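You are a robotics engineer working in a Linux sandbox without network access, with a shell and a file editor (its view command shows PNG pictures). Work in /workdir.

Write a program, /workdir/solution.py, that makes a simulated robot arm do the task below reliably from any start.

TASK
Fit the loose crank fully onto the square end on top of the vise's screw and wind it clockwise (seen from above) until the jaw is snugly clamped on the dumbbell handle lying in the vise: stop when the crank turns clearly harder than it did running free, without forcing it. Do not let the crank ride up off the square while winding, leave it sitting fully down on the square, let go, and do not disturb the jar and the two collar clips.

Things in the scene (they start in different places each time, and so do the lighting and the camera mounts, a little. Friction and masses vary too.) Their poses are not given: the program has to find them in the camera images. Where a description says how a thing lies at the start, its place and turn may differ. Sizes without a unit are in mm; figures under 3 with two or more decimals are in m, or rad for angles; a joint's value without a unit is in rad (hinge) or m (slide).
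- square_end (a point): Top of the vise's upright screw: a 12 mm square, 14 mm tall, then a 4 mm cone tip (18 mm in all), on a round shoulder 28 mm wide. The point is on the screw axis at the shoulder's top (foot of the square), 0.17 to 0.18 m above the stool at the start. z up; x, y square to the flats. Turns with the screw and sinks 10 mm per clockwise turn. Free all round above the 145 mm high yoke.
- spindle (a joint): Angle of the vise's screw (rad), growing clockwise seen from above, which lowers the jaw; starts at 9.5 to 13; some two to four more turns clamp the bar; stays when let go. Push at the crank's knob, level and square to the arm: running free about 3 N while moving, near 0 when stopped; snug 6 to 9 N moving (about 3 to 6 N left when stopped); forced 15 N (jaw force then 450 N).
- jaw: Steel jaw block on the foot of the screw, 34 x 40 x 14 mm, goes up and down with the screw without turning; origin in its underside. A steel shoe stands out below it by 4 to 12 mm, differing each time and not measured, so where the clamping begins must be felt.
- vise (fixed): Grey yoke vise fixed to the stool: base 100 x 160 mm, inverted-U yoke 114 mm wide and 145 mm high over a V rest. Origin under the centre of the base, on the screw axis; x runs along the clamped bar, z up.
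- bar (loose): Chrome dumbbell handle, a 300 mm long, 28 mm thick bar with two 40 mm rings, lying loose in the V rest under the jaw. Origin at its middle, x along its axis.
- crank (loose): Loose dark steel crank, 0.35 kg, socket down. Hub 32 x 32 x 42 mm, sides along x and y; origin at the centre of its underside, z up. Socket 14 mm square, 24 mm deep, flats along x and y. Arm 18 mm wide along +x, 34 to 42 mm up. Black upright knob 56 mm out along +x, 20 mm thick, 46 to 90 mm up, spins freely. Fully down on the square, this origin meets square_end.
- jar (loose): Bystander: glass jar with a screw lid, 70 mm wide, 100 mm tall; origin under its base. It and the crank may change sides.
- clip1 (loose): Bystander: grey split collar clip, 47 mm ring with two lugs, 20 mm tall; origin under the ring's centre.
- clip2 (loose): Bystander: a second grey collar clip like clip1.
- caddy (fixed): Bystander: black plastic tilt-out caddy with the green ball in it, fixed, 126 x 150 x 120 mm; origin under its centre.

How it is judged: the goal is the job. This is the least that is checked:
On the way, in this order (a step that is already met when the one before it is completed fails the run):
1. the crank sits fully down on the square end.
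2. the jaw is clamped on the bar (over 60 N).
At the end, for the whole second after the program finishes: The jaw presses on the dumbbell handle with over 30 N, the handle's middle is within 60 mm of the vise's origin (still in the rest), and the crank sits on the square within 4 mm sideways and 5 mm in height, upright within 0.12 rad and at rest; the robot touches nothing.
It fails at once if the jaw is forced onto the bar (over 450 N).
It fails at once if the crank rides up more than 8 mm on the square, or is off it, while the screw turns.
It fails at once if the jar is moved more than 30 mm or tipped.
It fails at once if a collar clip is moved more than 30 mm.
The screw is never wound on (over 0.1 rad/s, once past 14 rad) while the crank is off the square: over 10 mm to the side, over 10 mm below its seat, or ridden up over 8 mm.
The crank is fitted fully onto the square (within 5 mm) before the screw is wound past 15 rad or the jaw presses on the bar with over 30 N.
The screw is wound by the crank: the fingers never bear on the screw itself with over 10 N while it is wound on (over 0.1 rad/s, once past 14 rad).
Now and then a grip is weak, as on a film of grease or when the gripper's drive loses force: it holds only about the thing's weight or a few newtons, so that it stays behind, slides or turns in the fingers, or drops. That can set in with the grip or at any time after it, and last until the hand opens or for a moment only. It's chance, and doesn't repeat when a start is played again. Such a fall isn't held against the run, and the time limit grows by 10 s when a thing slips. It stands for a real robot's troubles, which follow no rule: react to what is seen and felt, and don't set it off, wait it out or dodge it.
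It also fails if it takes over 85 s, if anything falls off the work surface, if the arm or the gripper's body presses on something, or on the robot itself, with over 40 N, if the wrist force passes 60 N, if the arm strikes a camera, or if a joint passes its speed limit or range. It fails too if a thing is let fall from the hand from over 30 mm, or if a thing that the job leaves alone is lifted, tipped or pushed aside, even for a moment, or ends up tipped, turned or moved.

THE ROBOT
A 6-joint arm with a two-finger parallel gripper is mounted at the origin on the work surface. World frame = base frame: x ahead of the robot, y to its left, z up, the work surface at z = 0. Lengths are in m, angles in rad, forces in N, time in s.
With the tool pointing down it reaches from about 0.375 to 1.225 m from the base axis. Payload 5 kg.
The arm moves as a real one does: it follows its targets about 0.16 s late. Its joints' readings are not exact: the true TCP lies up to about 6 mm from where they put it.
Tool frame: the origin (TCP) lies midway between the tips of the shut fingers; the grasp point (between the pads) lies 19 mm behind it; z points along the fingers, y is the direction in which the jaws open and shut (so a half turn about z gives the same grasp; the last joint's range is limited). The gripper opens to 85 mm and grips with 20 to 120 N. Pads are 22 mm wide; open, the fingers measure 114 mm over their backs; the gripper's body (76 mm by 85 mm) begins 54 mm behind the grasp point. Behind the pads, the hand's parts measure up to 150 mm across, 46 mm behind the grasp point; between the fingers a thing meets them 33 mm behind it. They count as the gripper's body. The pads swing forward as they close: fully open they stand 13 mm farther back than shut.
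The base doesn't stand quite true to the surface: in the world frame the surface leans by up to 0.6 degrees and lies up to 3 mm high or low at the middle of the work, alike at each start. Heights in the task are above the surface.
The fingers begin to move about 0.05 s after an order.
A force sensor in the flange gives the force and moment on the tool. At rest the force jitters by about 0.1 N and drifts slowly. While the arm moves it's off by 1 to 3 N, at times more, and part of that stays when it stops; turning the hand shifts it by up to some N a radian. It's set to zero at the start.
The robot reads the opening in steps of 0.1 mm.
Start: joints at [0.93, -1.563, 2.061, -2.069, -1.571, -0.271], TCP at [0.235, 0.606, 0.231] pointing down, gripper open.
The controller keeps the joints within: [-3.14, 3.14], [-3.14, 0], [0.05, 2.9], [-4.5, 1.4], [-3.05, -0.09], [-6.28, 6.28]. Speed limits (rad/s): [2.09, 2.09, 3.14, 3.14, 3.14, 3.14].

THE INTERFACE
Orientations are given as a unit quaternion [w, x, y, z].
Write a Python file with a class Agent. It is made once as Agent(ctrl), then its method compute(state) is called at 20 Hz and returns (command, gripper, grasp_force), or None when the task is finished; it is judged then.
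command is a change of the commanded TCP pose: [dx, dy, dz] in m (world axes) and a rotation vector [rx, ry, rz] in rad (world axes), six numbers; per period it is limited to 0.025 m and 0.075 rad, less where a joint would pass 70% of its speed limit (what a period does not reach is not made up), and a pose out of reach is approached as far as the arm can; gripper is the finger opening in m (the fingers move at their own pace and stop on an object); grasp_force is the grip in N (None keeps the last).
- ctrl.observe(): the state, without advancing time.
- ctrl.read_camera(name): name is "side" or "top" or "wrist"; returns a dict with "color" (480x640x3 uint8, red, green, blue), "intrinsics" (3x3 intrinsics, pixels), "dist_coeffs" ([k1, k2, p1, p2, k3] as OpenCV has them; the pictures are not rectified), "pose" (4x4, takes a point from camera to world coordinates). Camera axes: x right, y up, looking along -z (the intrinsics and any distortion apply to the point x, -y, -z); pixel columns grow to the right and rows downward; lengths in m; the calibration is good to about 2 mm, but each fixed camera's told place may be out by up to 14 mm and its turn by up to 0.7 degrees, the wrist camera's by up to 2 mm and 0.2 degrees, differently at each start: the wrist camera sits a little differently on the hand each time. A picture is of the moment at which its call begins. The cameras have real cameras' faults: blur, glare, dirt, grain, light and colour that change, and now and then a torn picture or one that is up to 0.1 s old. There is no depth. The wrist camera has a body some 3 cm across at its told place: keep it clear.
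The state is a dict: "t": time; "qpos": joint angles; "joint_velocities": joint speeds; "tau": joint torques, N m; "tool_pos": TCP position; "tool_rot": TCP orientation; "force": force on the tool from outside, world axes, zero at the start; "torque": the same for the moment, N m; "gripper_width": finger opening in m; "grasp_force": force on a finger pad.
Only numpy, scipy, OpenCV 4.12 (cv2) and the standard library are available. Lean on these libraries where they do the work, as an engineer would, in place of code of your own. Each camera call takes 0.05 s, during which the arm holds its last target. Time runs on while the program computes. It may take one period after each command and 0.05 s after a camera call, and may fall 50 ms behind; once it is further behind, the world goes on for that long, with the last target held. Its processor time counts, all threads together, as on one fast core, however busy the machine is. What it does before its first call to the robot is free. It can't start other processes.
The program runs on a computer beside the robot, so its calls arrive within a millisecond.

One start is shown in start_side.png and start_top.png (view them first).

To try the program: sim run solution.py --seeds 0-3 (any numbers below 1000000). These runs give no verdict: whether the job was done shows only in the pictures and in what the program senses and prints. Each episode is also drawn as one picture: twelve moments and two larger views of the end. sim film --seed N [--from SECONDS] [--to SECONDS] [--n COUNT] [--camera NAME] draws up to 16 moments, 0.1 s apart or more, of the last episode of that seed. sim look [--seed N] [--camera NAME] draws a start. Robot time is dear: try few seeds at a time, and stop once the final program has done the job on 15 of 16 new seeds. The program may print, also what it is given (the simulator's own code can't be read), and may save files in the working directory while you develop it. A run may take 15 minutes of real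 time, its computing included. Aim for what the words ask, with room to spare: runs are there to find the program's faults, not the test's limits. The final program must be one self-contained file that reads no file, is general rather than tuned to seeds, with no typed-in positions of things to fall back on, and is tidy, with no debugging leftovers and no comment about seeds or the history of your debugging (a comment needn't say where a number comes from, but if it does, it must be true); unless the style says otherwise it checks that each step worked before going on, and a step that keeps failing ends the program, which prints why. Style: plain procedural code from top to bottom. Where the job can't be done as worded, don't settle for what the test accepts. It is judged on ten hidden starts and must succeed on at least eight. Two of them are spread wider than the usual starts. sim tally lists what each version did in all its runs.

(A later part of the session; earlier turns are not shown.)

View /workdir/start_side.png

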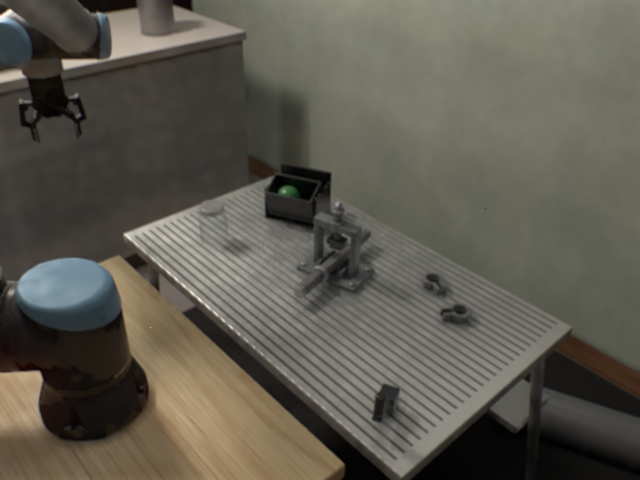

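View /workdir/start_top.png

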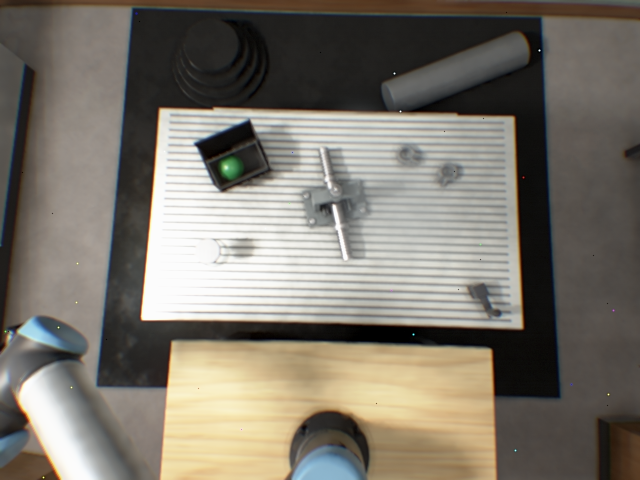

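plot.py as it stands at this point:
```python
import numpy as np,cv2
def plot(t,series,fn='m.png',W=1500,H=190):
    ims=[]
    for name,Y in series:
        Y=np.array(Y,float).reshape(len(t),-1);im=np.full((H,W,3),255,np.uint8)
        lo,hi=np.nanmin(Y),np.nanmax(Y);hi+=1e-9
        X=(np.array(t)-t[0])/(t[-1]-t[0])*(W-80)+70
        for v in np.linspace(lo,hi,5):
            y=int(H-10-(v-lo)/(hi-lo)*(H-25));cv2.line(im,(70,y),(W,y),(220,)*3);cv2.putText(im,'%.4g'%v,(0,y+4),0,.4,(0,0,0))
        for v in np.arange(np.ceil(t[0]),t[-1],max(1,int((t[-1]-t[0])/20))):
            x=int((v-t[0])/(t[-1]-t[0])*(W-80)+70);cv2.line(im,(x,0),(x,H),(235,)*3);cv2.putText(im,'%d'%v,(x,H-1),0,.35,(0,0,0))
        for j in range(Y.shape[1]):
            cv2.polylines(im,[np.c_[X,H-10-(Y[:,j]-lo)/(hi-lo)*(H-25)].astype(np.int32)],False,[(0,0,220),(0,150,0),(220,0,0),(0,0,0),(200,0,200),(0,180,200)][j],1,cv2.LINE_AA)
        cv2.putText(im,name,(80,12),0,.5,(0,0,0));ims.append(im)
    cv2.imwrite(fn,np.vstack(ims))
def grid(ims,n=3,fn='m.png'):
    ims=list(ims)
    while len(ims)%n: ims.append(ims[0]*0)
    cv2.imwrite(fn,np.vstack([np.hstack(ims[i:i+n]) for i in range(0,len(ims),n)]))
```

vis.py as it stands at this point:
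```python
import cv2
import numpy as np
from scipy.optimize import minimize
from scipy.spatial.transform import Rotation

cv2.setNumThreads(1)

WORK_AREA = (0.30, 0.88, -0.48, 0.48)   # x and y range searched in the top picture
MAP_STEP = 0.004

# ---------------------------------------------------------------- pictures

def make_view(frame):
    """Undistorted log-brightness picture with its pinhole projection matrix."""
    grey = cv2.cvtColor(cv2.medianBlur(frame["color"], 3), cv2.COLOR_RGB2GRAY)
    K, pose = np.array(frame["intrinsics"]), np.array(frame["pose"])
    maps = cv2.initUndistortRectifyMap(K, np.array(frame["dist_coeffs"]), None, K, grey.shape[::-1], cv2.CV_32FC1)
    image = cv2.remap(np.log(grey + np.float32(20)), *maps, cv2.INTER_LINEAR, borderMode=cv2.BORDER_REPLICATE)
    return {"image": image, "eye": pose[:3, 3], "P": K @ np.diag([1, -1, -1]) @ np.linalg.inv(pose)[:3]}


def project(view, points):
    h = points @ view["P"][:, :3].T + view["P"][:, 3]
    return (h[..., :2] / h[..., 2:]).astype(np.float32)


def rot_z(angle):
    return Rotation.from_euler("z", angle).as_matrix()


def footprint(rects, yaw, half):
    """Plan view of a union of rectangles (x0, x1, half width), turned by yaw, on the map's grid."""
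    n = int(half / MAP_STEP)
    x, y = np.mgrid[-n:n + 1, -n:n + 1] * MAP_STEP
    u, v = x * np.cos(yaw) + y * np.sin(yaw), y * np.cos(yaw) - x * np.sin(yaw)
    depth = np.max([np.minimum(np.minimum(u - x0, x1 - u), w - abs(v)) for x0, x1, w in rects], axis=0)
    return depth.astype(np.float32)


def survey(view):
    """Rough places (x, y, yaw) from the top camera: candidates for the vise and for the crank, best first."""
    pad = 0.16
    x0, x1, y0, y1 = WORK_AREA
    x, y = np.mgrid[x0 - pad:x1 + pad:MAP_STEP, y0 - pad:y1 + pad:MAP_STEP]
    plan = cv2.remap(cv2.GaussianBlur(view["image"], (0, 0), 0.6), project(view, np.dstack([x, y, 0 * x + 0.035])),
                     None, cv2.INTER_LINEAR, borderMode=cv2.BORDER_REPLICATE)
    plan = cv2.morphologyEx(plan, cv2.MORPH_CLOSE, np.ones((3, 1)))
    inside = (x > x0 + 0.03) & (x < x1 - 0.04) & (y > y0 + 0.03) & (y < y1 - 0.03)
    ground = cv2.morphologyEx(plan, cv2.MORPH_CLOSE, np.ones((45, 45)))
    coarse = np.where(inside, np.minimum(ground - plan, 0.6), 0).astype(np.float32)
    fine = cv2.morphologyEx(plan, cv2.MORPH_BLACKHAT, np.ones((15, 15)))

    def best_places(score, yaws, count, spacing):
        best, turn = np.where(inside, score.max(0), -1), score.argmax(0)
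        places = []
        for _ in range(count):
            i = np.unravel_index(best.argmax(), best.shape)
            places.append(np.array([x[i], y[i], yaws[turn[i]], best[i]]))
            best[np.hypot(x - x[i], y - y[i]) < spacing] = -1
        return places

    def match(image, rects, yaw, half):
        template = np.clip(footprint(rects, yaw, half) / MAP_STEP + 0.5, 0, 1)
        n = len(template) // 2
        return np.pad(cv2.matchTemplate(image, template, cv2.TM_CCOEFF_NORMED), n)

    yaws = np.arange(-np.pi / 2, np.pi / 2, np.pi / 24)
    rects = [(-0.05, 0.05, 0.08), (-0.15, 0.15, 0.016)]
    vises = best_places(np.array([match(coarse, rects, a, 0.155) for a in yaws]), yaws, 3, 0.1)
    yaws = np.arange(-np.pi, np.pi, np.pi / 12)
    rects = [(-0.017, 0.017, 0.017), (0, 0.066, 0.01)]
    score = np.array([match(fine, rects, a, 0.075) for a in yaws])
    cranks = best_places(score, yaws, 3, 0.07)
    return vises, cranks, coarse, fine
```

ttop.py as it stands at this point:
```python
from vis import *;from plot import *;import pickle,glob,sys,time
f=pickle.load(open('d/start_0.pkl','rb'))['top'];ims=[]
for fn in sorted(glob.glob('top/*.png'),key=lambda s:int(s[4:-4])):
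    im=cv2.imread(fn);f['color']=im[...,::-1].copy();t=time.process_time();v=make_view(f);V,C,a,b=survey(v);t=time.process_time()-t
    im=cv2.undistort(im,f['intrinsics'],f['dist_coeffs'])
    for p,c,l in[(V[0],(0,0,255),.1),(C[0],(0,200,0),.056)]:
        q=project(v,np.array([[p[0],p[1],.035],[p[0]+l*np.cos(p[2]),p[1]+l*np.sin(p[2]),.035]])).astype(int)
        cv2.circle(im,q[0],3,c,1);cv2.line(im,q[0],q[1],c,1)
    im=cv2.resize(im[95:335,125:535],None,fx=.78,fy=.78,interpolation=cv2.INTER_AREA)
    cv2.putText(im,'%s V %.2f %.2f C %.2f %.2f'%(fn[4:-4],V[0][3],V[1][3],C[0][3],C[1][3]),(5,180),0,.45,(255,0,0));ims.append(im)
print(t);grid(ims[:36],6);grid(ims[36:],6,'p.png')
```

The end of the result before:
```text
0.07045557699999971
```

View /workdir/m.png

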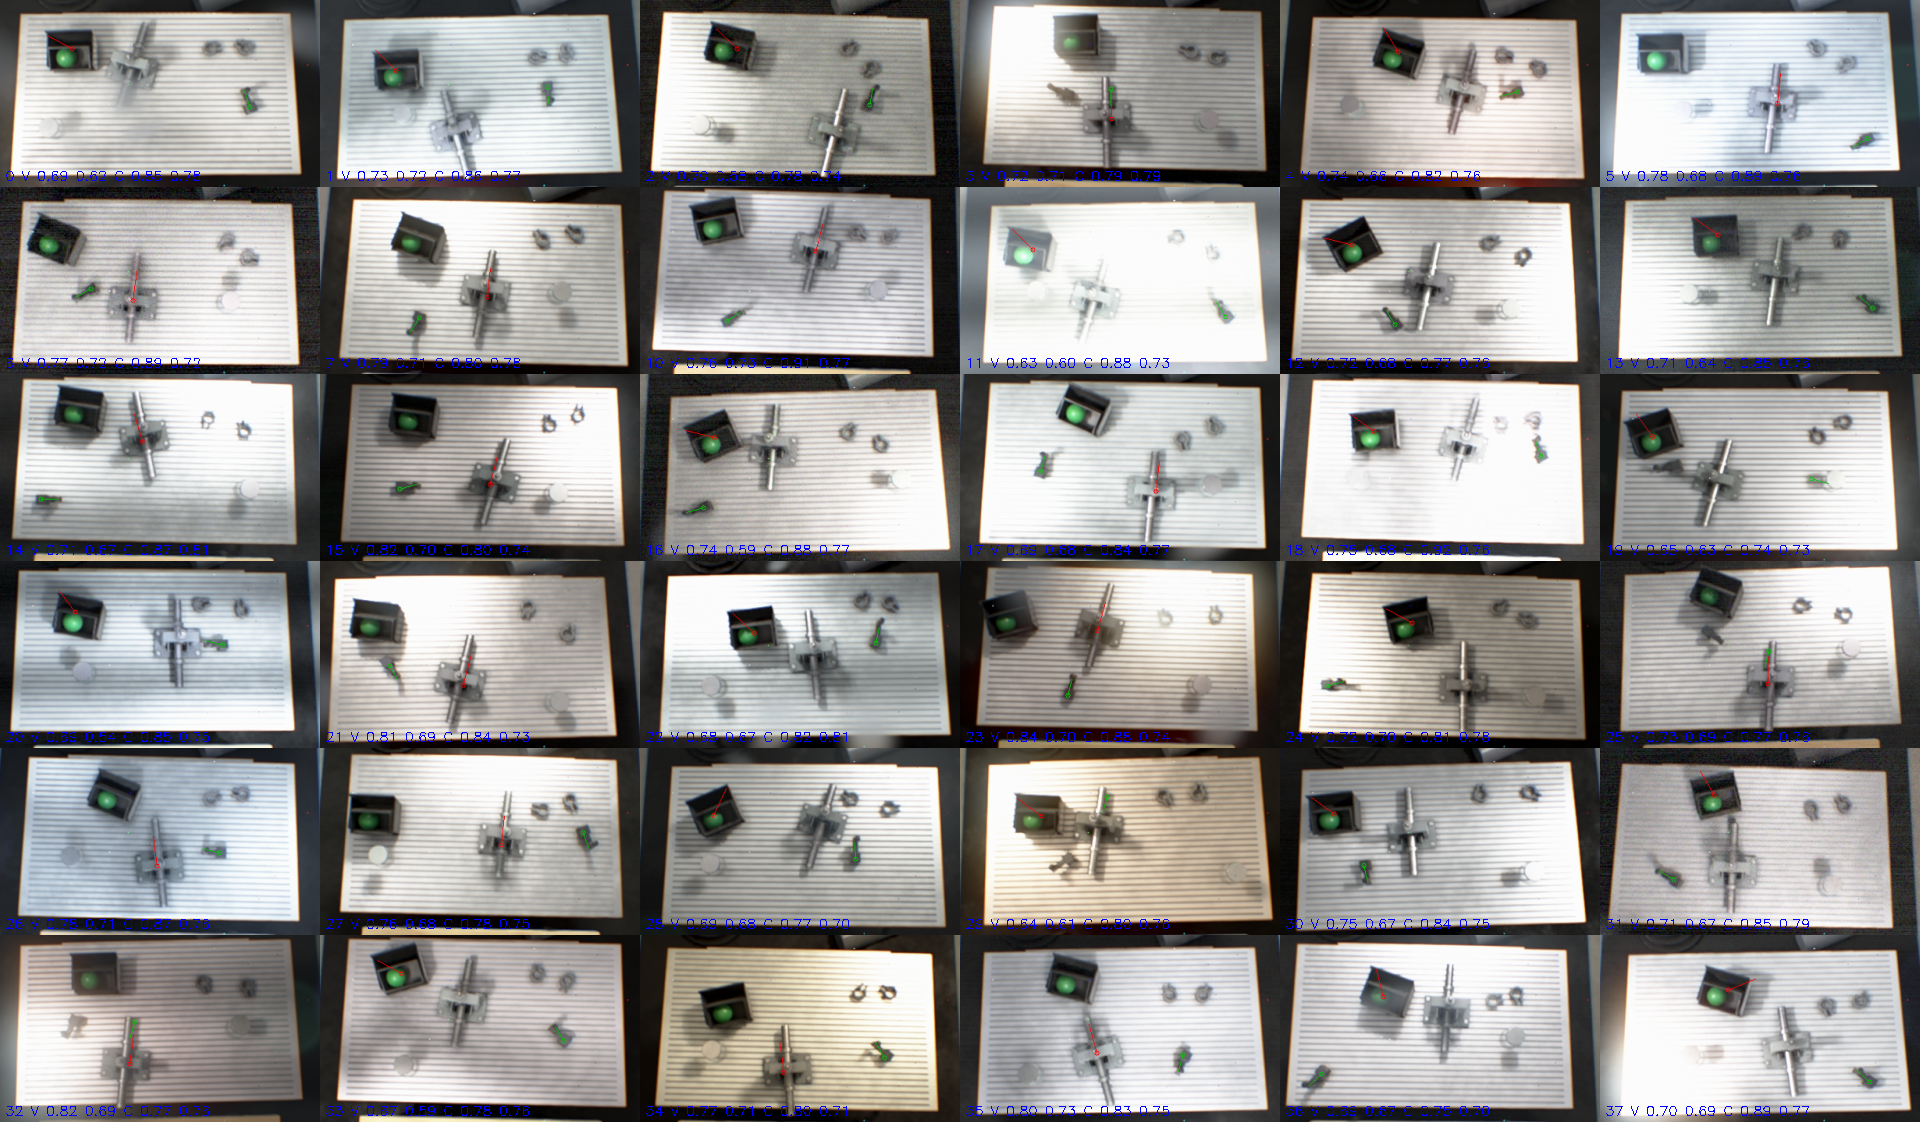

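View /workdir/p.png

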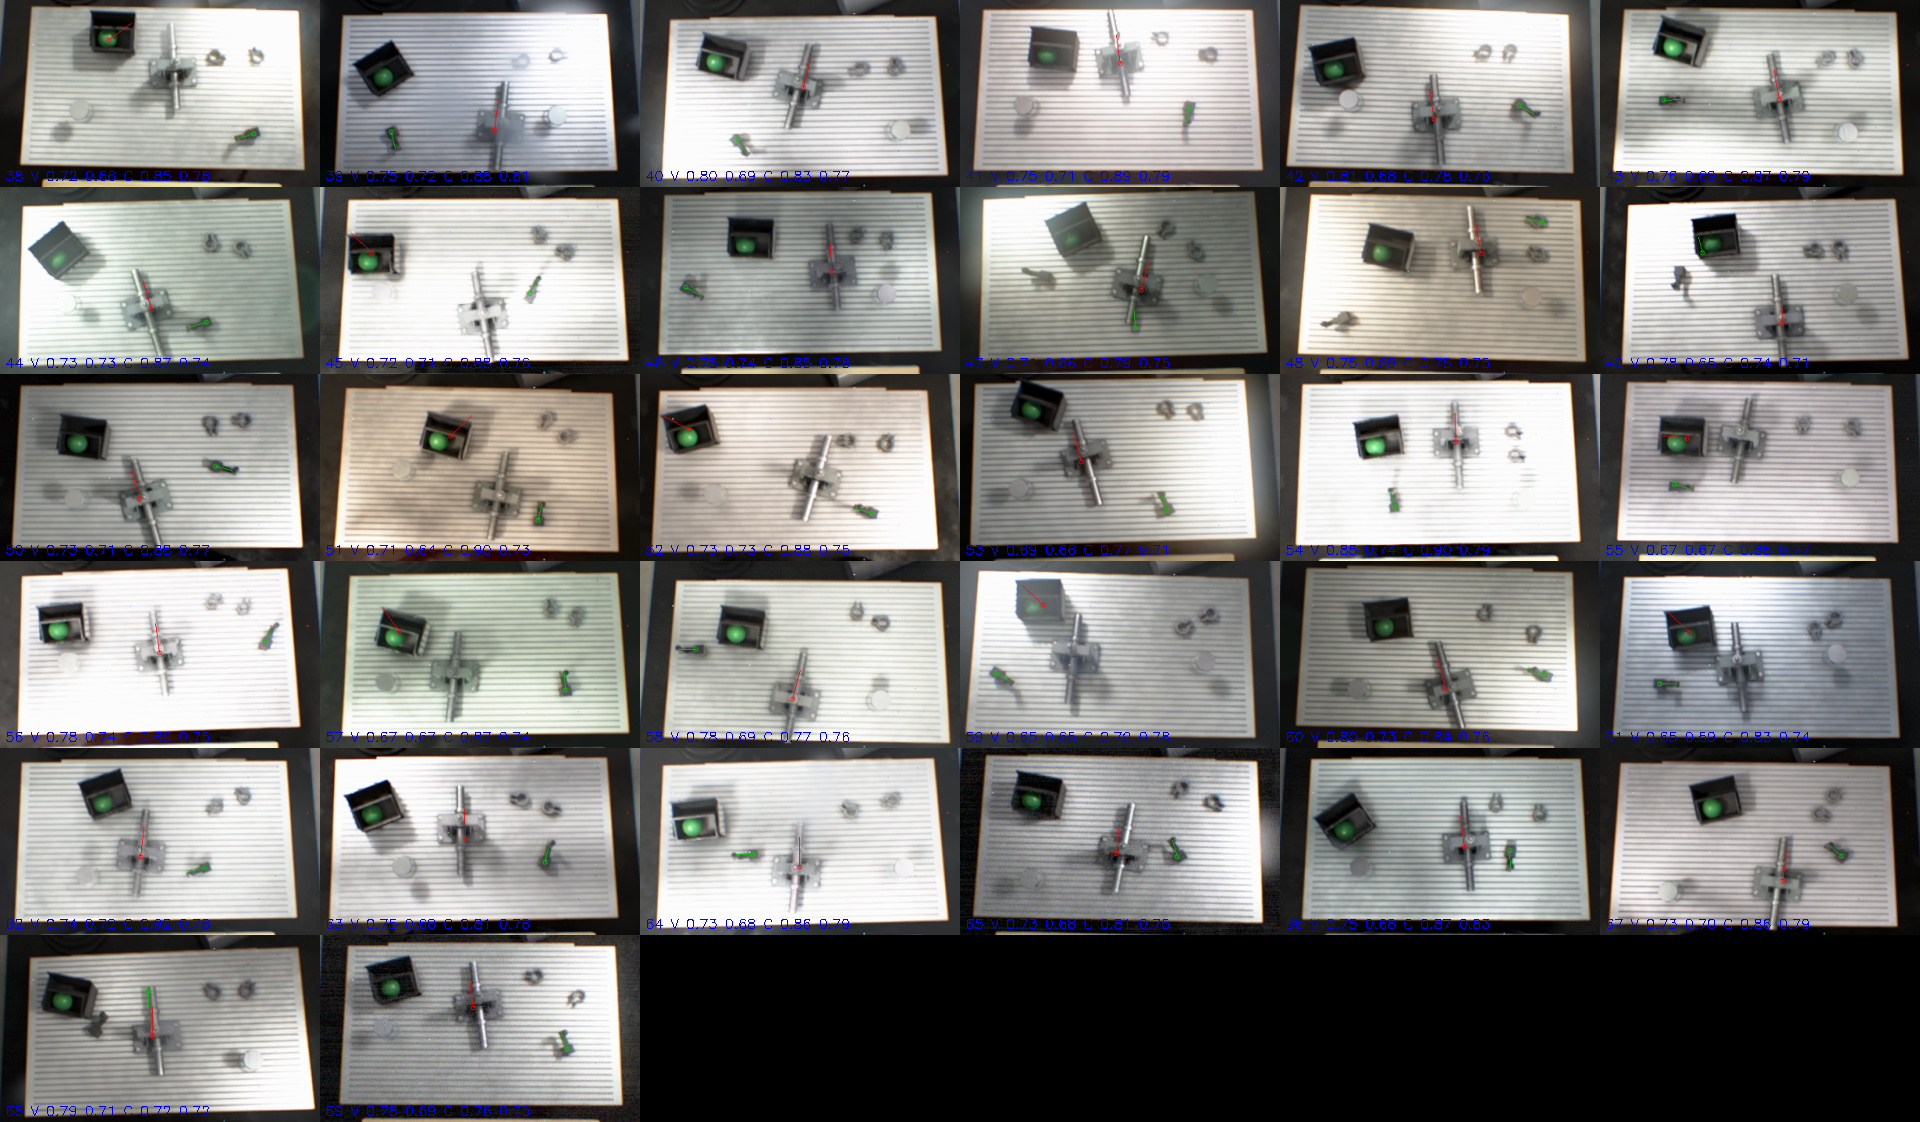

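```bash
cd /workdir; cat > vis.py <<'E'
import cv2
import numpy as np
from scipy.optimize import minimize
from scipy.spatial.transform import Rotation

cv2.setNumThreads(1)

WORK_AREA = (0.30, 0.88, -0.48, 0.48)   # x and y range searched in the top picture
MAP_STEP = 0.004


# ---------------------------------------------------------------- shapes

def box(x0, x1, half_y, z0, z1):
    return np.array([[x, y, z] for x in (x0, x1) for y in (-half_y, half_y) for z in (z0, z1)])


def cylinder(x, y, radius, z0, z1):
    a = np.linspace(0, 2 * np.pi, 16, endpoint=False)
    return np.vstack([np.c_[x + radius * np.cos(a), y + radius * np.sin(a), np.full(16, z)] for z in (z0, z1)])


def rot_z(angle):
    c, s = np.cos(angle), np.sin(angle)
    return np.array([[c, -s, 0], [s, c, 0], [0, 0, 1]])


def place(points, pose):
    """Points of a thing in the world; a pose is (x, y, z, yaw)."""
    return points @ rot_z(pose[3]).T + pose[:3]


# Convex parts, nearest to the camera first, each with the weight of its outline (0: it only hides others).
VISE = [(cylinder(0, 0, 0.019, 0.14, 0.185), 0),
        (box(-0.014, 0.014, 0.057, 0.145, 0.145), 1.5),
        (box(-0.015, 0.015, 0.058, 0.01, 0.145), 0),
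        (cylinder(0, 0, 0.021, -0.16, 0.16)[:, ::-1] + [0, 0, 0.05], 0),
        *[(cylinder(x, y, 0.0075, 0.016, 0.016), 1) for x in (-0.036, 0.036) for y in (-0.068, 0.068)],
        (box(-0.05, 0.05, 0.08, 0.012, 0.012), 0.7)]
CRANK = [(cylinder(0.056, 0, 0.010, 0.046, 0.090), 0.7),
         (box(-0.016, 0.016, 0.016, 0, 0.042), 1.3),
         (box(0, 0.065, 0.009, 0.034, 0.042), 1)]


# ---------------------------------------------------------------- pictures

def make_view(frames):
    """Undistorted mean of pictures taken from one place, with its pinhole projection matrix."""
    color = cv2.medianBlur(np.mean([f["color"] for f in frames], axis=0).astype(np.uint8), 3)
    K, pose = np.array(frames[-1]["intrinsics"]), np.array(frames[-1]["pose"])
    color = cv2.undistort(color, K, np.array(frames[-1]["dist_coeffs"])).astype(np.float32)
    return {"color": color, "grey": cv2.cvtColor(color, cv2.COLOR_RGB2GRAY),
            "P": K @ np.diag([1, -1, -1]) @ np.linalg.inv(pose)[:3]}


def project(view, points):
    h = points @ view["P"][:, :3].T + view["P"][:, 3]
    return (h[..., :2] / h[..., 2:]).astype(np.float32)


def footprint(rects, yaw, half):
    """Plan view of a union of rectangles (x0, x1, half width), turned by yaw, on the map's grid."""
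    n = int(half / MAP_STEP)
    x, y = np.mgrid[-n:n + 1, -n:n + 1] * MAP_STEP
    u, v = x * np.cos(yaw) + y * np.sin(yaw), y * np.cos(yaw) - x * np.sin(yaw)
    depth = np.max([np.minimum(np.minimum(u - x0, x1 - u), w - abs(v)) for x0, x1, w in rects], axis=0)
    return np.clip(depth / MAP_STEP + 0.5, 0, 1).astype(np.float32)


def survey(view):
    """Rough poses from the top camera: candidates for the vise and for the crank, best first."""
    x0, x1, y0, y1 = WORK_AREA
    x, y = np.mgrid[x0 - 0.16:x1 + 0.16:MAP_STEP, y0 - 0.16:y1 + 0.16:MAP_STEP]
    inside = (x > x0 + 0.03) & (x < x1 - 0.04) & (y > y0 + 0.02) & (y < y1 - 0.02)
    color = cv2.remap(view["color"], project(view, np.dstack([x, y, 0 * x + 0.035])), None, cv2.INTER_LINEAR)
    plan = np.log(cv2.GaussianBlur(color.mean(2), (0, 0), 0.5) + 20)
    plan = cv2.morphologyEx(plan, cv2.MORPH_CLOSE, np.ones((3, 1)))     # wipes out the stool's stripes
    green = cv2.GaussianBlur(color[..., 1] - (color[..., 0] + color[..., 2]) / 2, (0, 0), 3)
    ball = np.unravel_index((inside * (green - cv2.GaussianBlur(green, (0, 0), 12))).argmax(), x.shape)
    from_caddy = np.hypot(x - x[ball], y - y[ball])

    def best_places(dark, rects, half, yaws, allowed, contrast_power):
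        scores = []
        for yaw in yaws:
            shape = footprint(rects, yaw, half)
            contrast = np.maximum(cv2.matchTemplate(dark, shape, cv2.TM_CCOEFF), 0) / shape.sum()
            score = cv2.matchTemplate(dark, shape, cv2.TM_CCOEFF_NORMED) * contrast ** contrast_power
            scores.append(np.pad(score, len(shape) // 2))
        best, turn = allowed * np.max(scores, axis=0), np.argmax(scores, axis=0)
        places = []
        for _ in range(4):
            i = np.unravel_index(best.argmax(), best.shape)
            places.append(np.array([x[i], y[i], 0, yaws[turn[i]]]))
            SC.append(best[i])
            best[np.hypot(x - x[i], y - y[i]) < half] = 0
        return places

    dark = inside * np.minimum(cv2.morphologyEx(plan, cv2.MORPH_BLACKHAT, np.ones((45, 45))), 0.6)
    vises = best_places(dark, [(-0.05, 0.05, 0.08), (-0.15, 0.15, 0.016)], 0.155,
                        np.arange(-0.5, 0.5, 1 / 24) * np.pi, inside & (from_caddy > 0.13), 0.1)
    u, v, _ = np.moveaxis((np.dstack([x, y, 0 * x]) - vises[0][:3]) @ rot_z(vises[0][3]), 2, 0)
    on_vise = (abs(u) < 0.07) & (abs(v) < 0.09) | (abs(u) < 0.18) & (abs(v) < 0.035)
    dark = cv2.morphologyEx(plan, cv2.MORPH_BLACKHAT, np.ones((15, 15)))
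    cranks = best_places(dark, [(-0.017, 0.017, 0.017), (0, 0.066, 0.01)], 0.075,
                         np.arange(-1, 1, 1 / 12) * np.pi, inside & (from_caddy > 0.11) & ~on_vise, 0.3)
    return vises, cranks
SC=[]

def outline(view, parts, pose, union):
    """Points (in the thing's frame), outward picture normals and weights along the parts' visible outlines."""
    pixels = [project(view, place(corners, pose)) for corners, _ in parts]
    hulls = [cv2.convexHull(p, returnPoints=False)[:, 0] for p in pixels]
    points, normals, weights = [], [], []
    for k, (corners, weight) in enumerate(parts):
        if not weight:
            continue
        covers = [pixels[j][hulls[j]] for j in range(len(parts) if union else k) if j != k]
        for a, b in zip(hulls[k], np.roll(hulls[k], -1)):
            edge = pixels[k][b] - pixels[k][a]
            length = np.hypot(*edge)
            count = int(length / 4) + 1
            for s in (np.arange(count) + 0.5) / count:
                pixel = (pixels[k][a] + s * edge).tolist()
                if length > 0.5 and all(cv2.pointPolygonTest(c, pixel, True) < -1.5 for c in covers):
                    points.append(corners[a] + s * (corners[b] - corners[a]))
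                    normals.append(np.array([edge[1], -edge[0]]) / length)
                    weights.append(weight * length / count)
    return np.array(points), np.array(normals, np.float32), np.array(weights) / np.sum(weights)


def gradient(view, sigma):
    """Brightness gradient as a share of the local brightness."""
    smooth = cv2.GaussianBlur(view["grey"], (0, 0), sigma)
    scale = sigma / 8 / (cv2.blur(view["grey"], (25, 25)) + 20)
    return np.dstack([cv2.Sobel(smooth, cv2.CV_32F, 1, 0) * scale, cv2.Sobel(smooth, cv2.CV_32F, 0, 1) * scale])


def edge_score(grad, pixels, normals, weights, dark):
    """How well rows of outline pixels lie on edges of the right direction (dark inside, if asked): 0 to 1."""
    g = cv2.remap(grad, pixels, None, cv2.INTER_LINEAR)
    across = g[..., 0] * normals[:, 0] + g[..., 1] * normals[:, 1]
    along = g[..., 0] * normals[:, 1] - g[..., 1] * normals[:, 0]
    strength = np.maximum((across if dark else abs(across)) - abs(along), 0)
    return strength / (strength + (0.12 if dark else 0.04)) @ weights


def search(view, parts, guess, reach, yaws, dark):
    """Best few poses on a grid of places within reach of the guess and of the given turns."""
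    grad = gradient(view, 2.0)
    steps = np.arange(-reach, reach + 1e-6, 0.002)
    shifts = np.array([[dx, dy, 0] for dx in steps for dy in steps])
    moves = (shifts @ view["P"][:, :3].T).astype(np.float32)
    found = []
    for yaw in yaws:
        pose = np.r_[guess[:3], yaw]
        points, normals, weights = (a[::2] for a in outline(view, parts, pose, dark))
        h = (place(points, pose) @ view["P"][:, :3].T + view["P"][:, 3]).astype(np.float32) + moves[:, None]
        scores = edge_score(grad, h[..., :2] / h[..., 2:], normals, weights, dark)
        found.append((scores.max(), pose + np.r_[shifts[scores.argmax()], 0]))
    return [pose for _, pose in sorted(found, key=lambda f: -f[0])[:3]]


def refine(view, parts, starts, dark, free_z):
    """The best (score, pose) reached by climbing from each of the starting poses."""
    grads = [gradient(view, sigma) for sigma in (2.0, 1.0)]
    axes = np.diag([0.001, 0.001, 0.002, 0.015])[[0, 1, 2, 3] if free_z else [0, 1, 3]]
    results = []
    for pose in starts:
        for grad in grads:
            points, normals, weights = outline(view, parts, pose, dark)

            def cost(step):
                pixels = project(view, place(points, pose + step @ axes))[None]
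                return -edge_score(grad, pixels, normals, weights, dark)[0]

            simplex = np.vstack([np.zeros(len(axes)), np.eye(len(axes))])
            best = minimize(cost, simplex[0], method="Nelder-Mead",
                            options={"initial_simplex": simplex, "xatol": 0.05, "fatol": 1e-3})
            pose = pose + best.x @ axes
        results.append((-best.fun, pose))
    return max(results, key=lambda r: r[0])
E
cat > ttop.py <<'E'
from vis import *;from plot import *;import pickle,glob,sys,time
f=pickle.load(open('d/start_0.pkl','rb'))['top'];ims=[]
for fn in sorted(glob.glob('top/*.png'),key=lambda s:int(s[4:-4])):
    SC.clear();im=cv2.imread(fn);f['color']=im[...,::-1].copy();t=time.process_time();v=make_view([f]);V,C=survey(v);t=time.process_time()-t
    im=cv2.undistort(im,f['intrinsics'],f['dist_coeffs'])
    for p,c,l in[(V[0],(0,0,255),.1),(C[0],(0,255,255),.056)]:
        q=project(v,np.array([[p[0],p[1],.035],[p[0]+l*np.cos(p[3]),p[1]+l*np.sin(p[3]),.035]])).astype(int)
        cv2.circle(im,q[0],3,c,1);cv2.line(im,q[0],q[1],c,1)
    im=cv2.resize(im[95:335,125:535],None,fx=.78,fy=.78,interpolation=cv2.INTER_AREA)
    cv2.putText(im,'%s V %.2f %.2f C %.2f %.2f'%(fn[4:-4],SC[0],SC[1],SC[4],SC[5]),(5,180),0,.45,(255,0,0));ims.append(im)
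print(t);grid(ims,6,'p.png')
E
cat > draw.py <<'E'
from vis import *
def draw(v,parts,pose,dark,s=130):
    P,N,W=outline(v,parts,pose,dark);q=project(v,place(P,pose));c=np.clip(q.mean(0).astype(int),s,[640-s,480-s])
    im=cv2.resize(v['color'][c[1]-s:c[1]+s,c[0]-s:c[0]+s,::-1].astype(np.uint8),(640,640),interpolation=cv2.INTER_CUBIC)
    for p in (q-c+s+.5)*320/s: cv2.circle(im,p.astype(int),1,(0,0,255),-1)
    return im
E
cat > tw.py <<'E'
from vis import *;from plot import *;from draw import *;import pickle,time
np.set_printoptions(precision=4,suppress=True)
L,F=pickle.load(open('d/ex1.pkl','rb'));ims=[]
for i,f in enumerate(F):
    t=time.process_time();v=make_view([f])
    if i<6: a=(VISE,False);s=search(v,VISE,np.array([.67,.05,0,0]),.04,np.arange(-.55,0.05,.06),False)
    else: a=(CRANK,True);s=search(v,CRANK,np.array([.53,-.3,0,0]),.04,np.arange(-3.14,3.14,.15),True)
    sc,p=refine(v,a[0],s,a[1],i<6);print(i,sc,p,time.process_time()-t);ims.append(draw(v,a[0],p,a[1]))
grid(ims)
E
python3 ttop.py; python3 tw.py
```

View /workdir/m.png

View /workdir/p.png

```text
0.12335635800000055
0 0.39937326312065125 [ 0.6594  0.0839  0.0032 -0.2941] 0.1305695699999999
1 0.41610708832740784 [ 0.6579  0.083  -0.0024 -0.2878] 0.13250836099999996
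2 0.41101953387260437 [ 0.6578  0.0822 -0.0022 -0.2912] 0.143752895
3 0.3467511534690857 [ 0.6572  0.0804  0.0001 -0.2914] 0.15281629899999993
4 0.2633295953273773 [ 0.6707  0.0041  0.0054 -0.0094] 0.17154985600000017
5 0.34693893790245056 [ 0.6572  0.0807  0.0007 -0.2902] 0.1308509499999999
6 0.34779489040374756 [ 0.5207 -0.316   0.      0.4087] 0.14626914600000007
7 0.33176594972610474 [ 0.5202 -0.3161  0.      0.4075] 0.20919681999999984
8 0.3493936061859131 [ 0.5198 -0.3185  0.      0.4167] 0.21462397200000005
```

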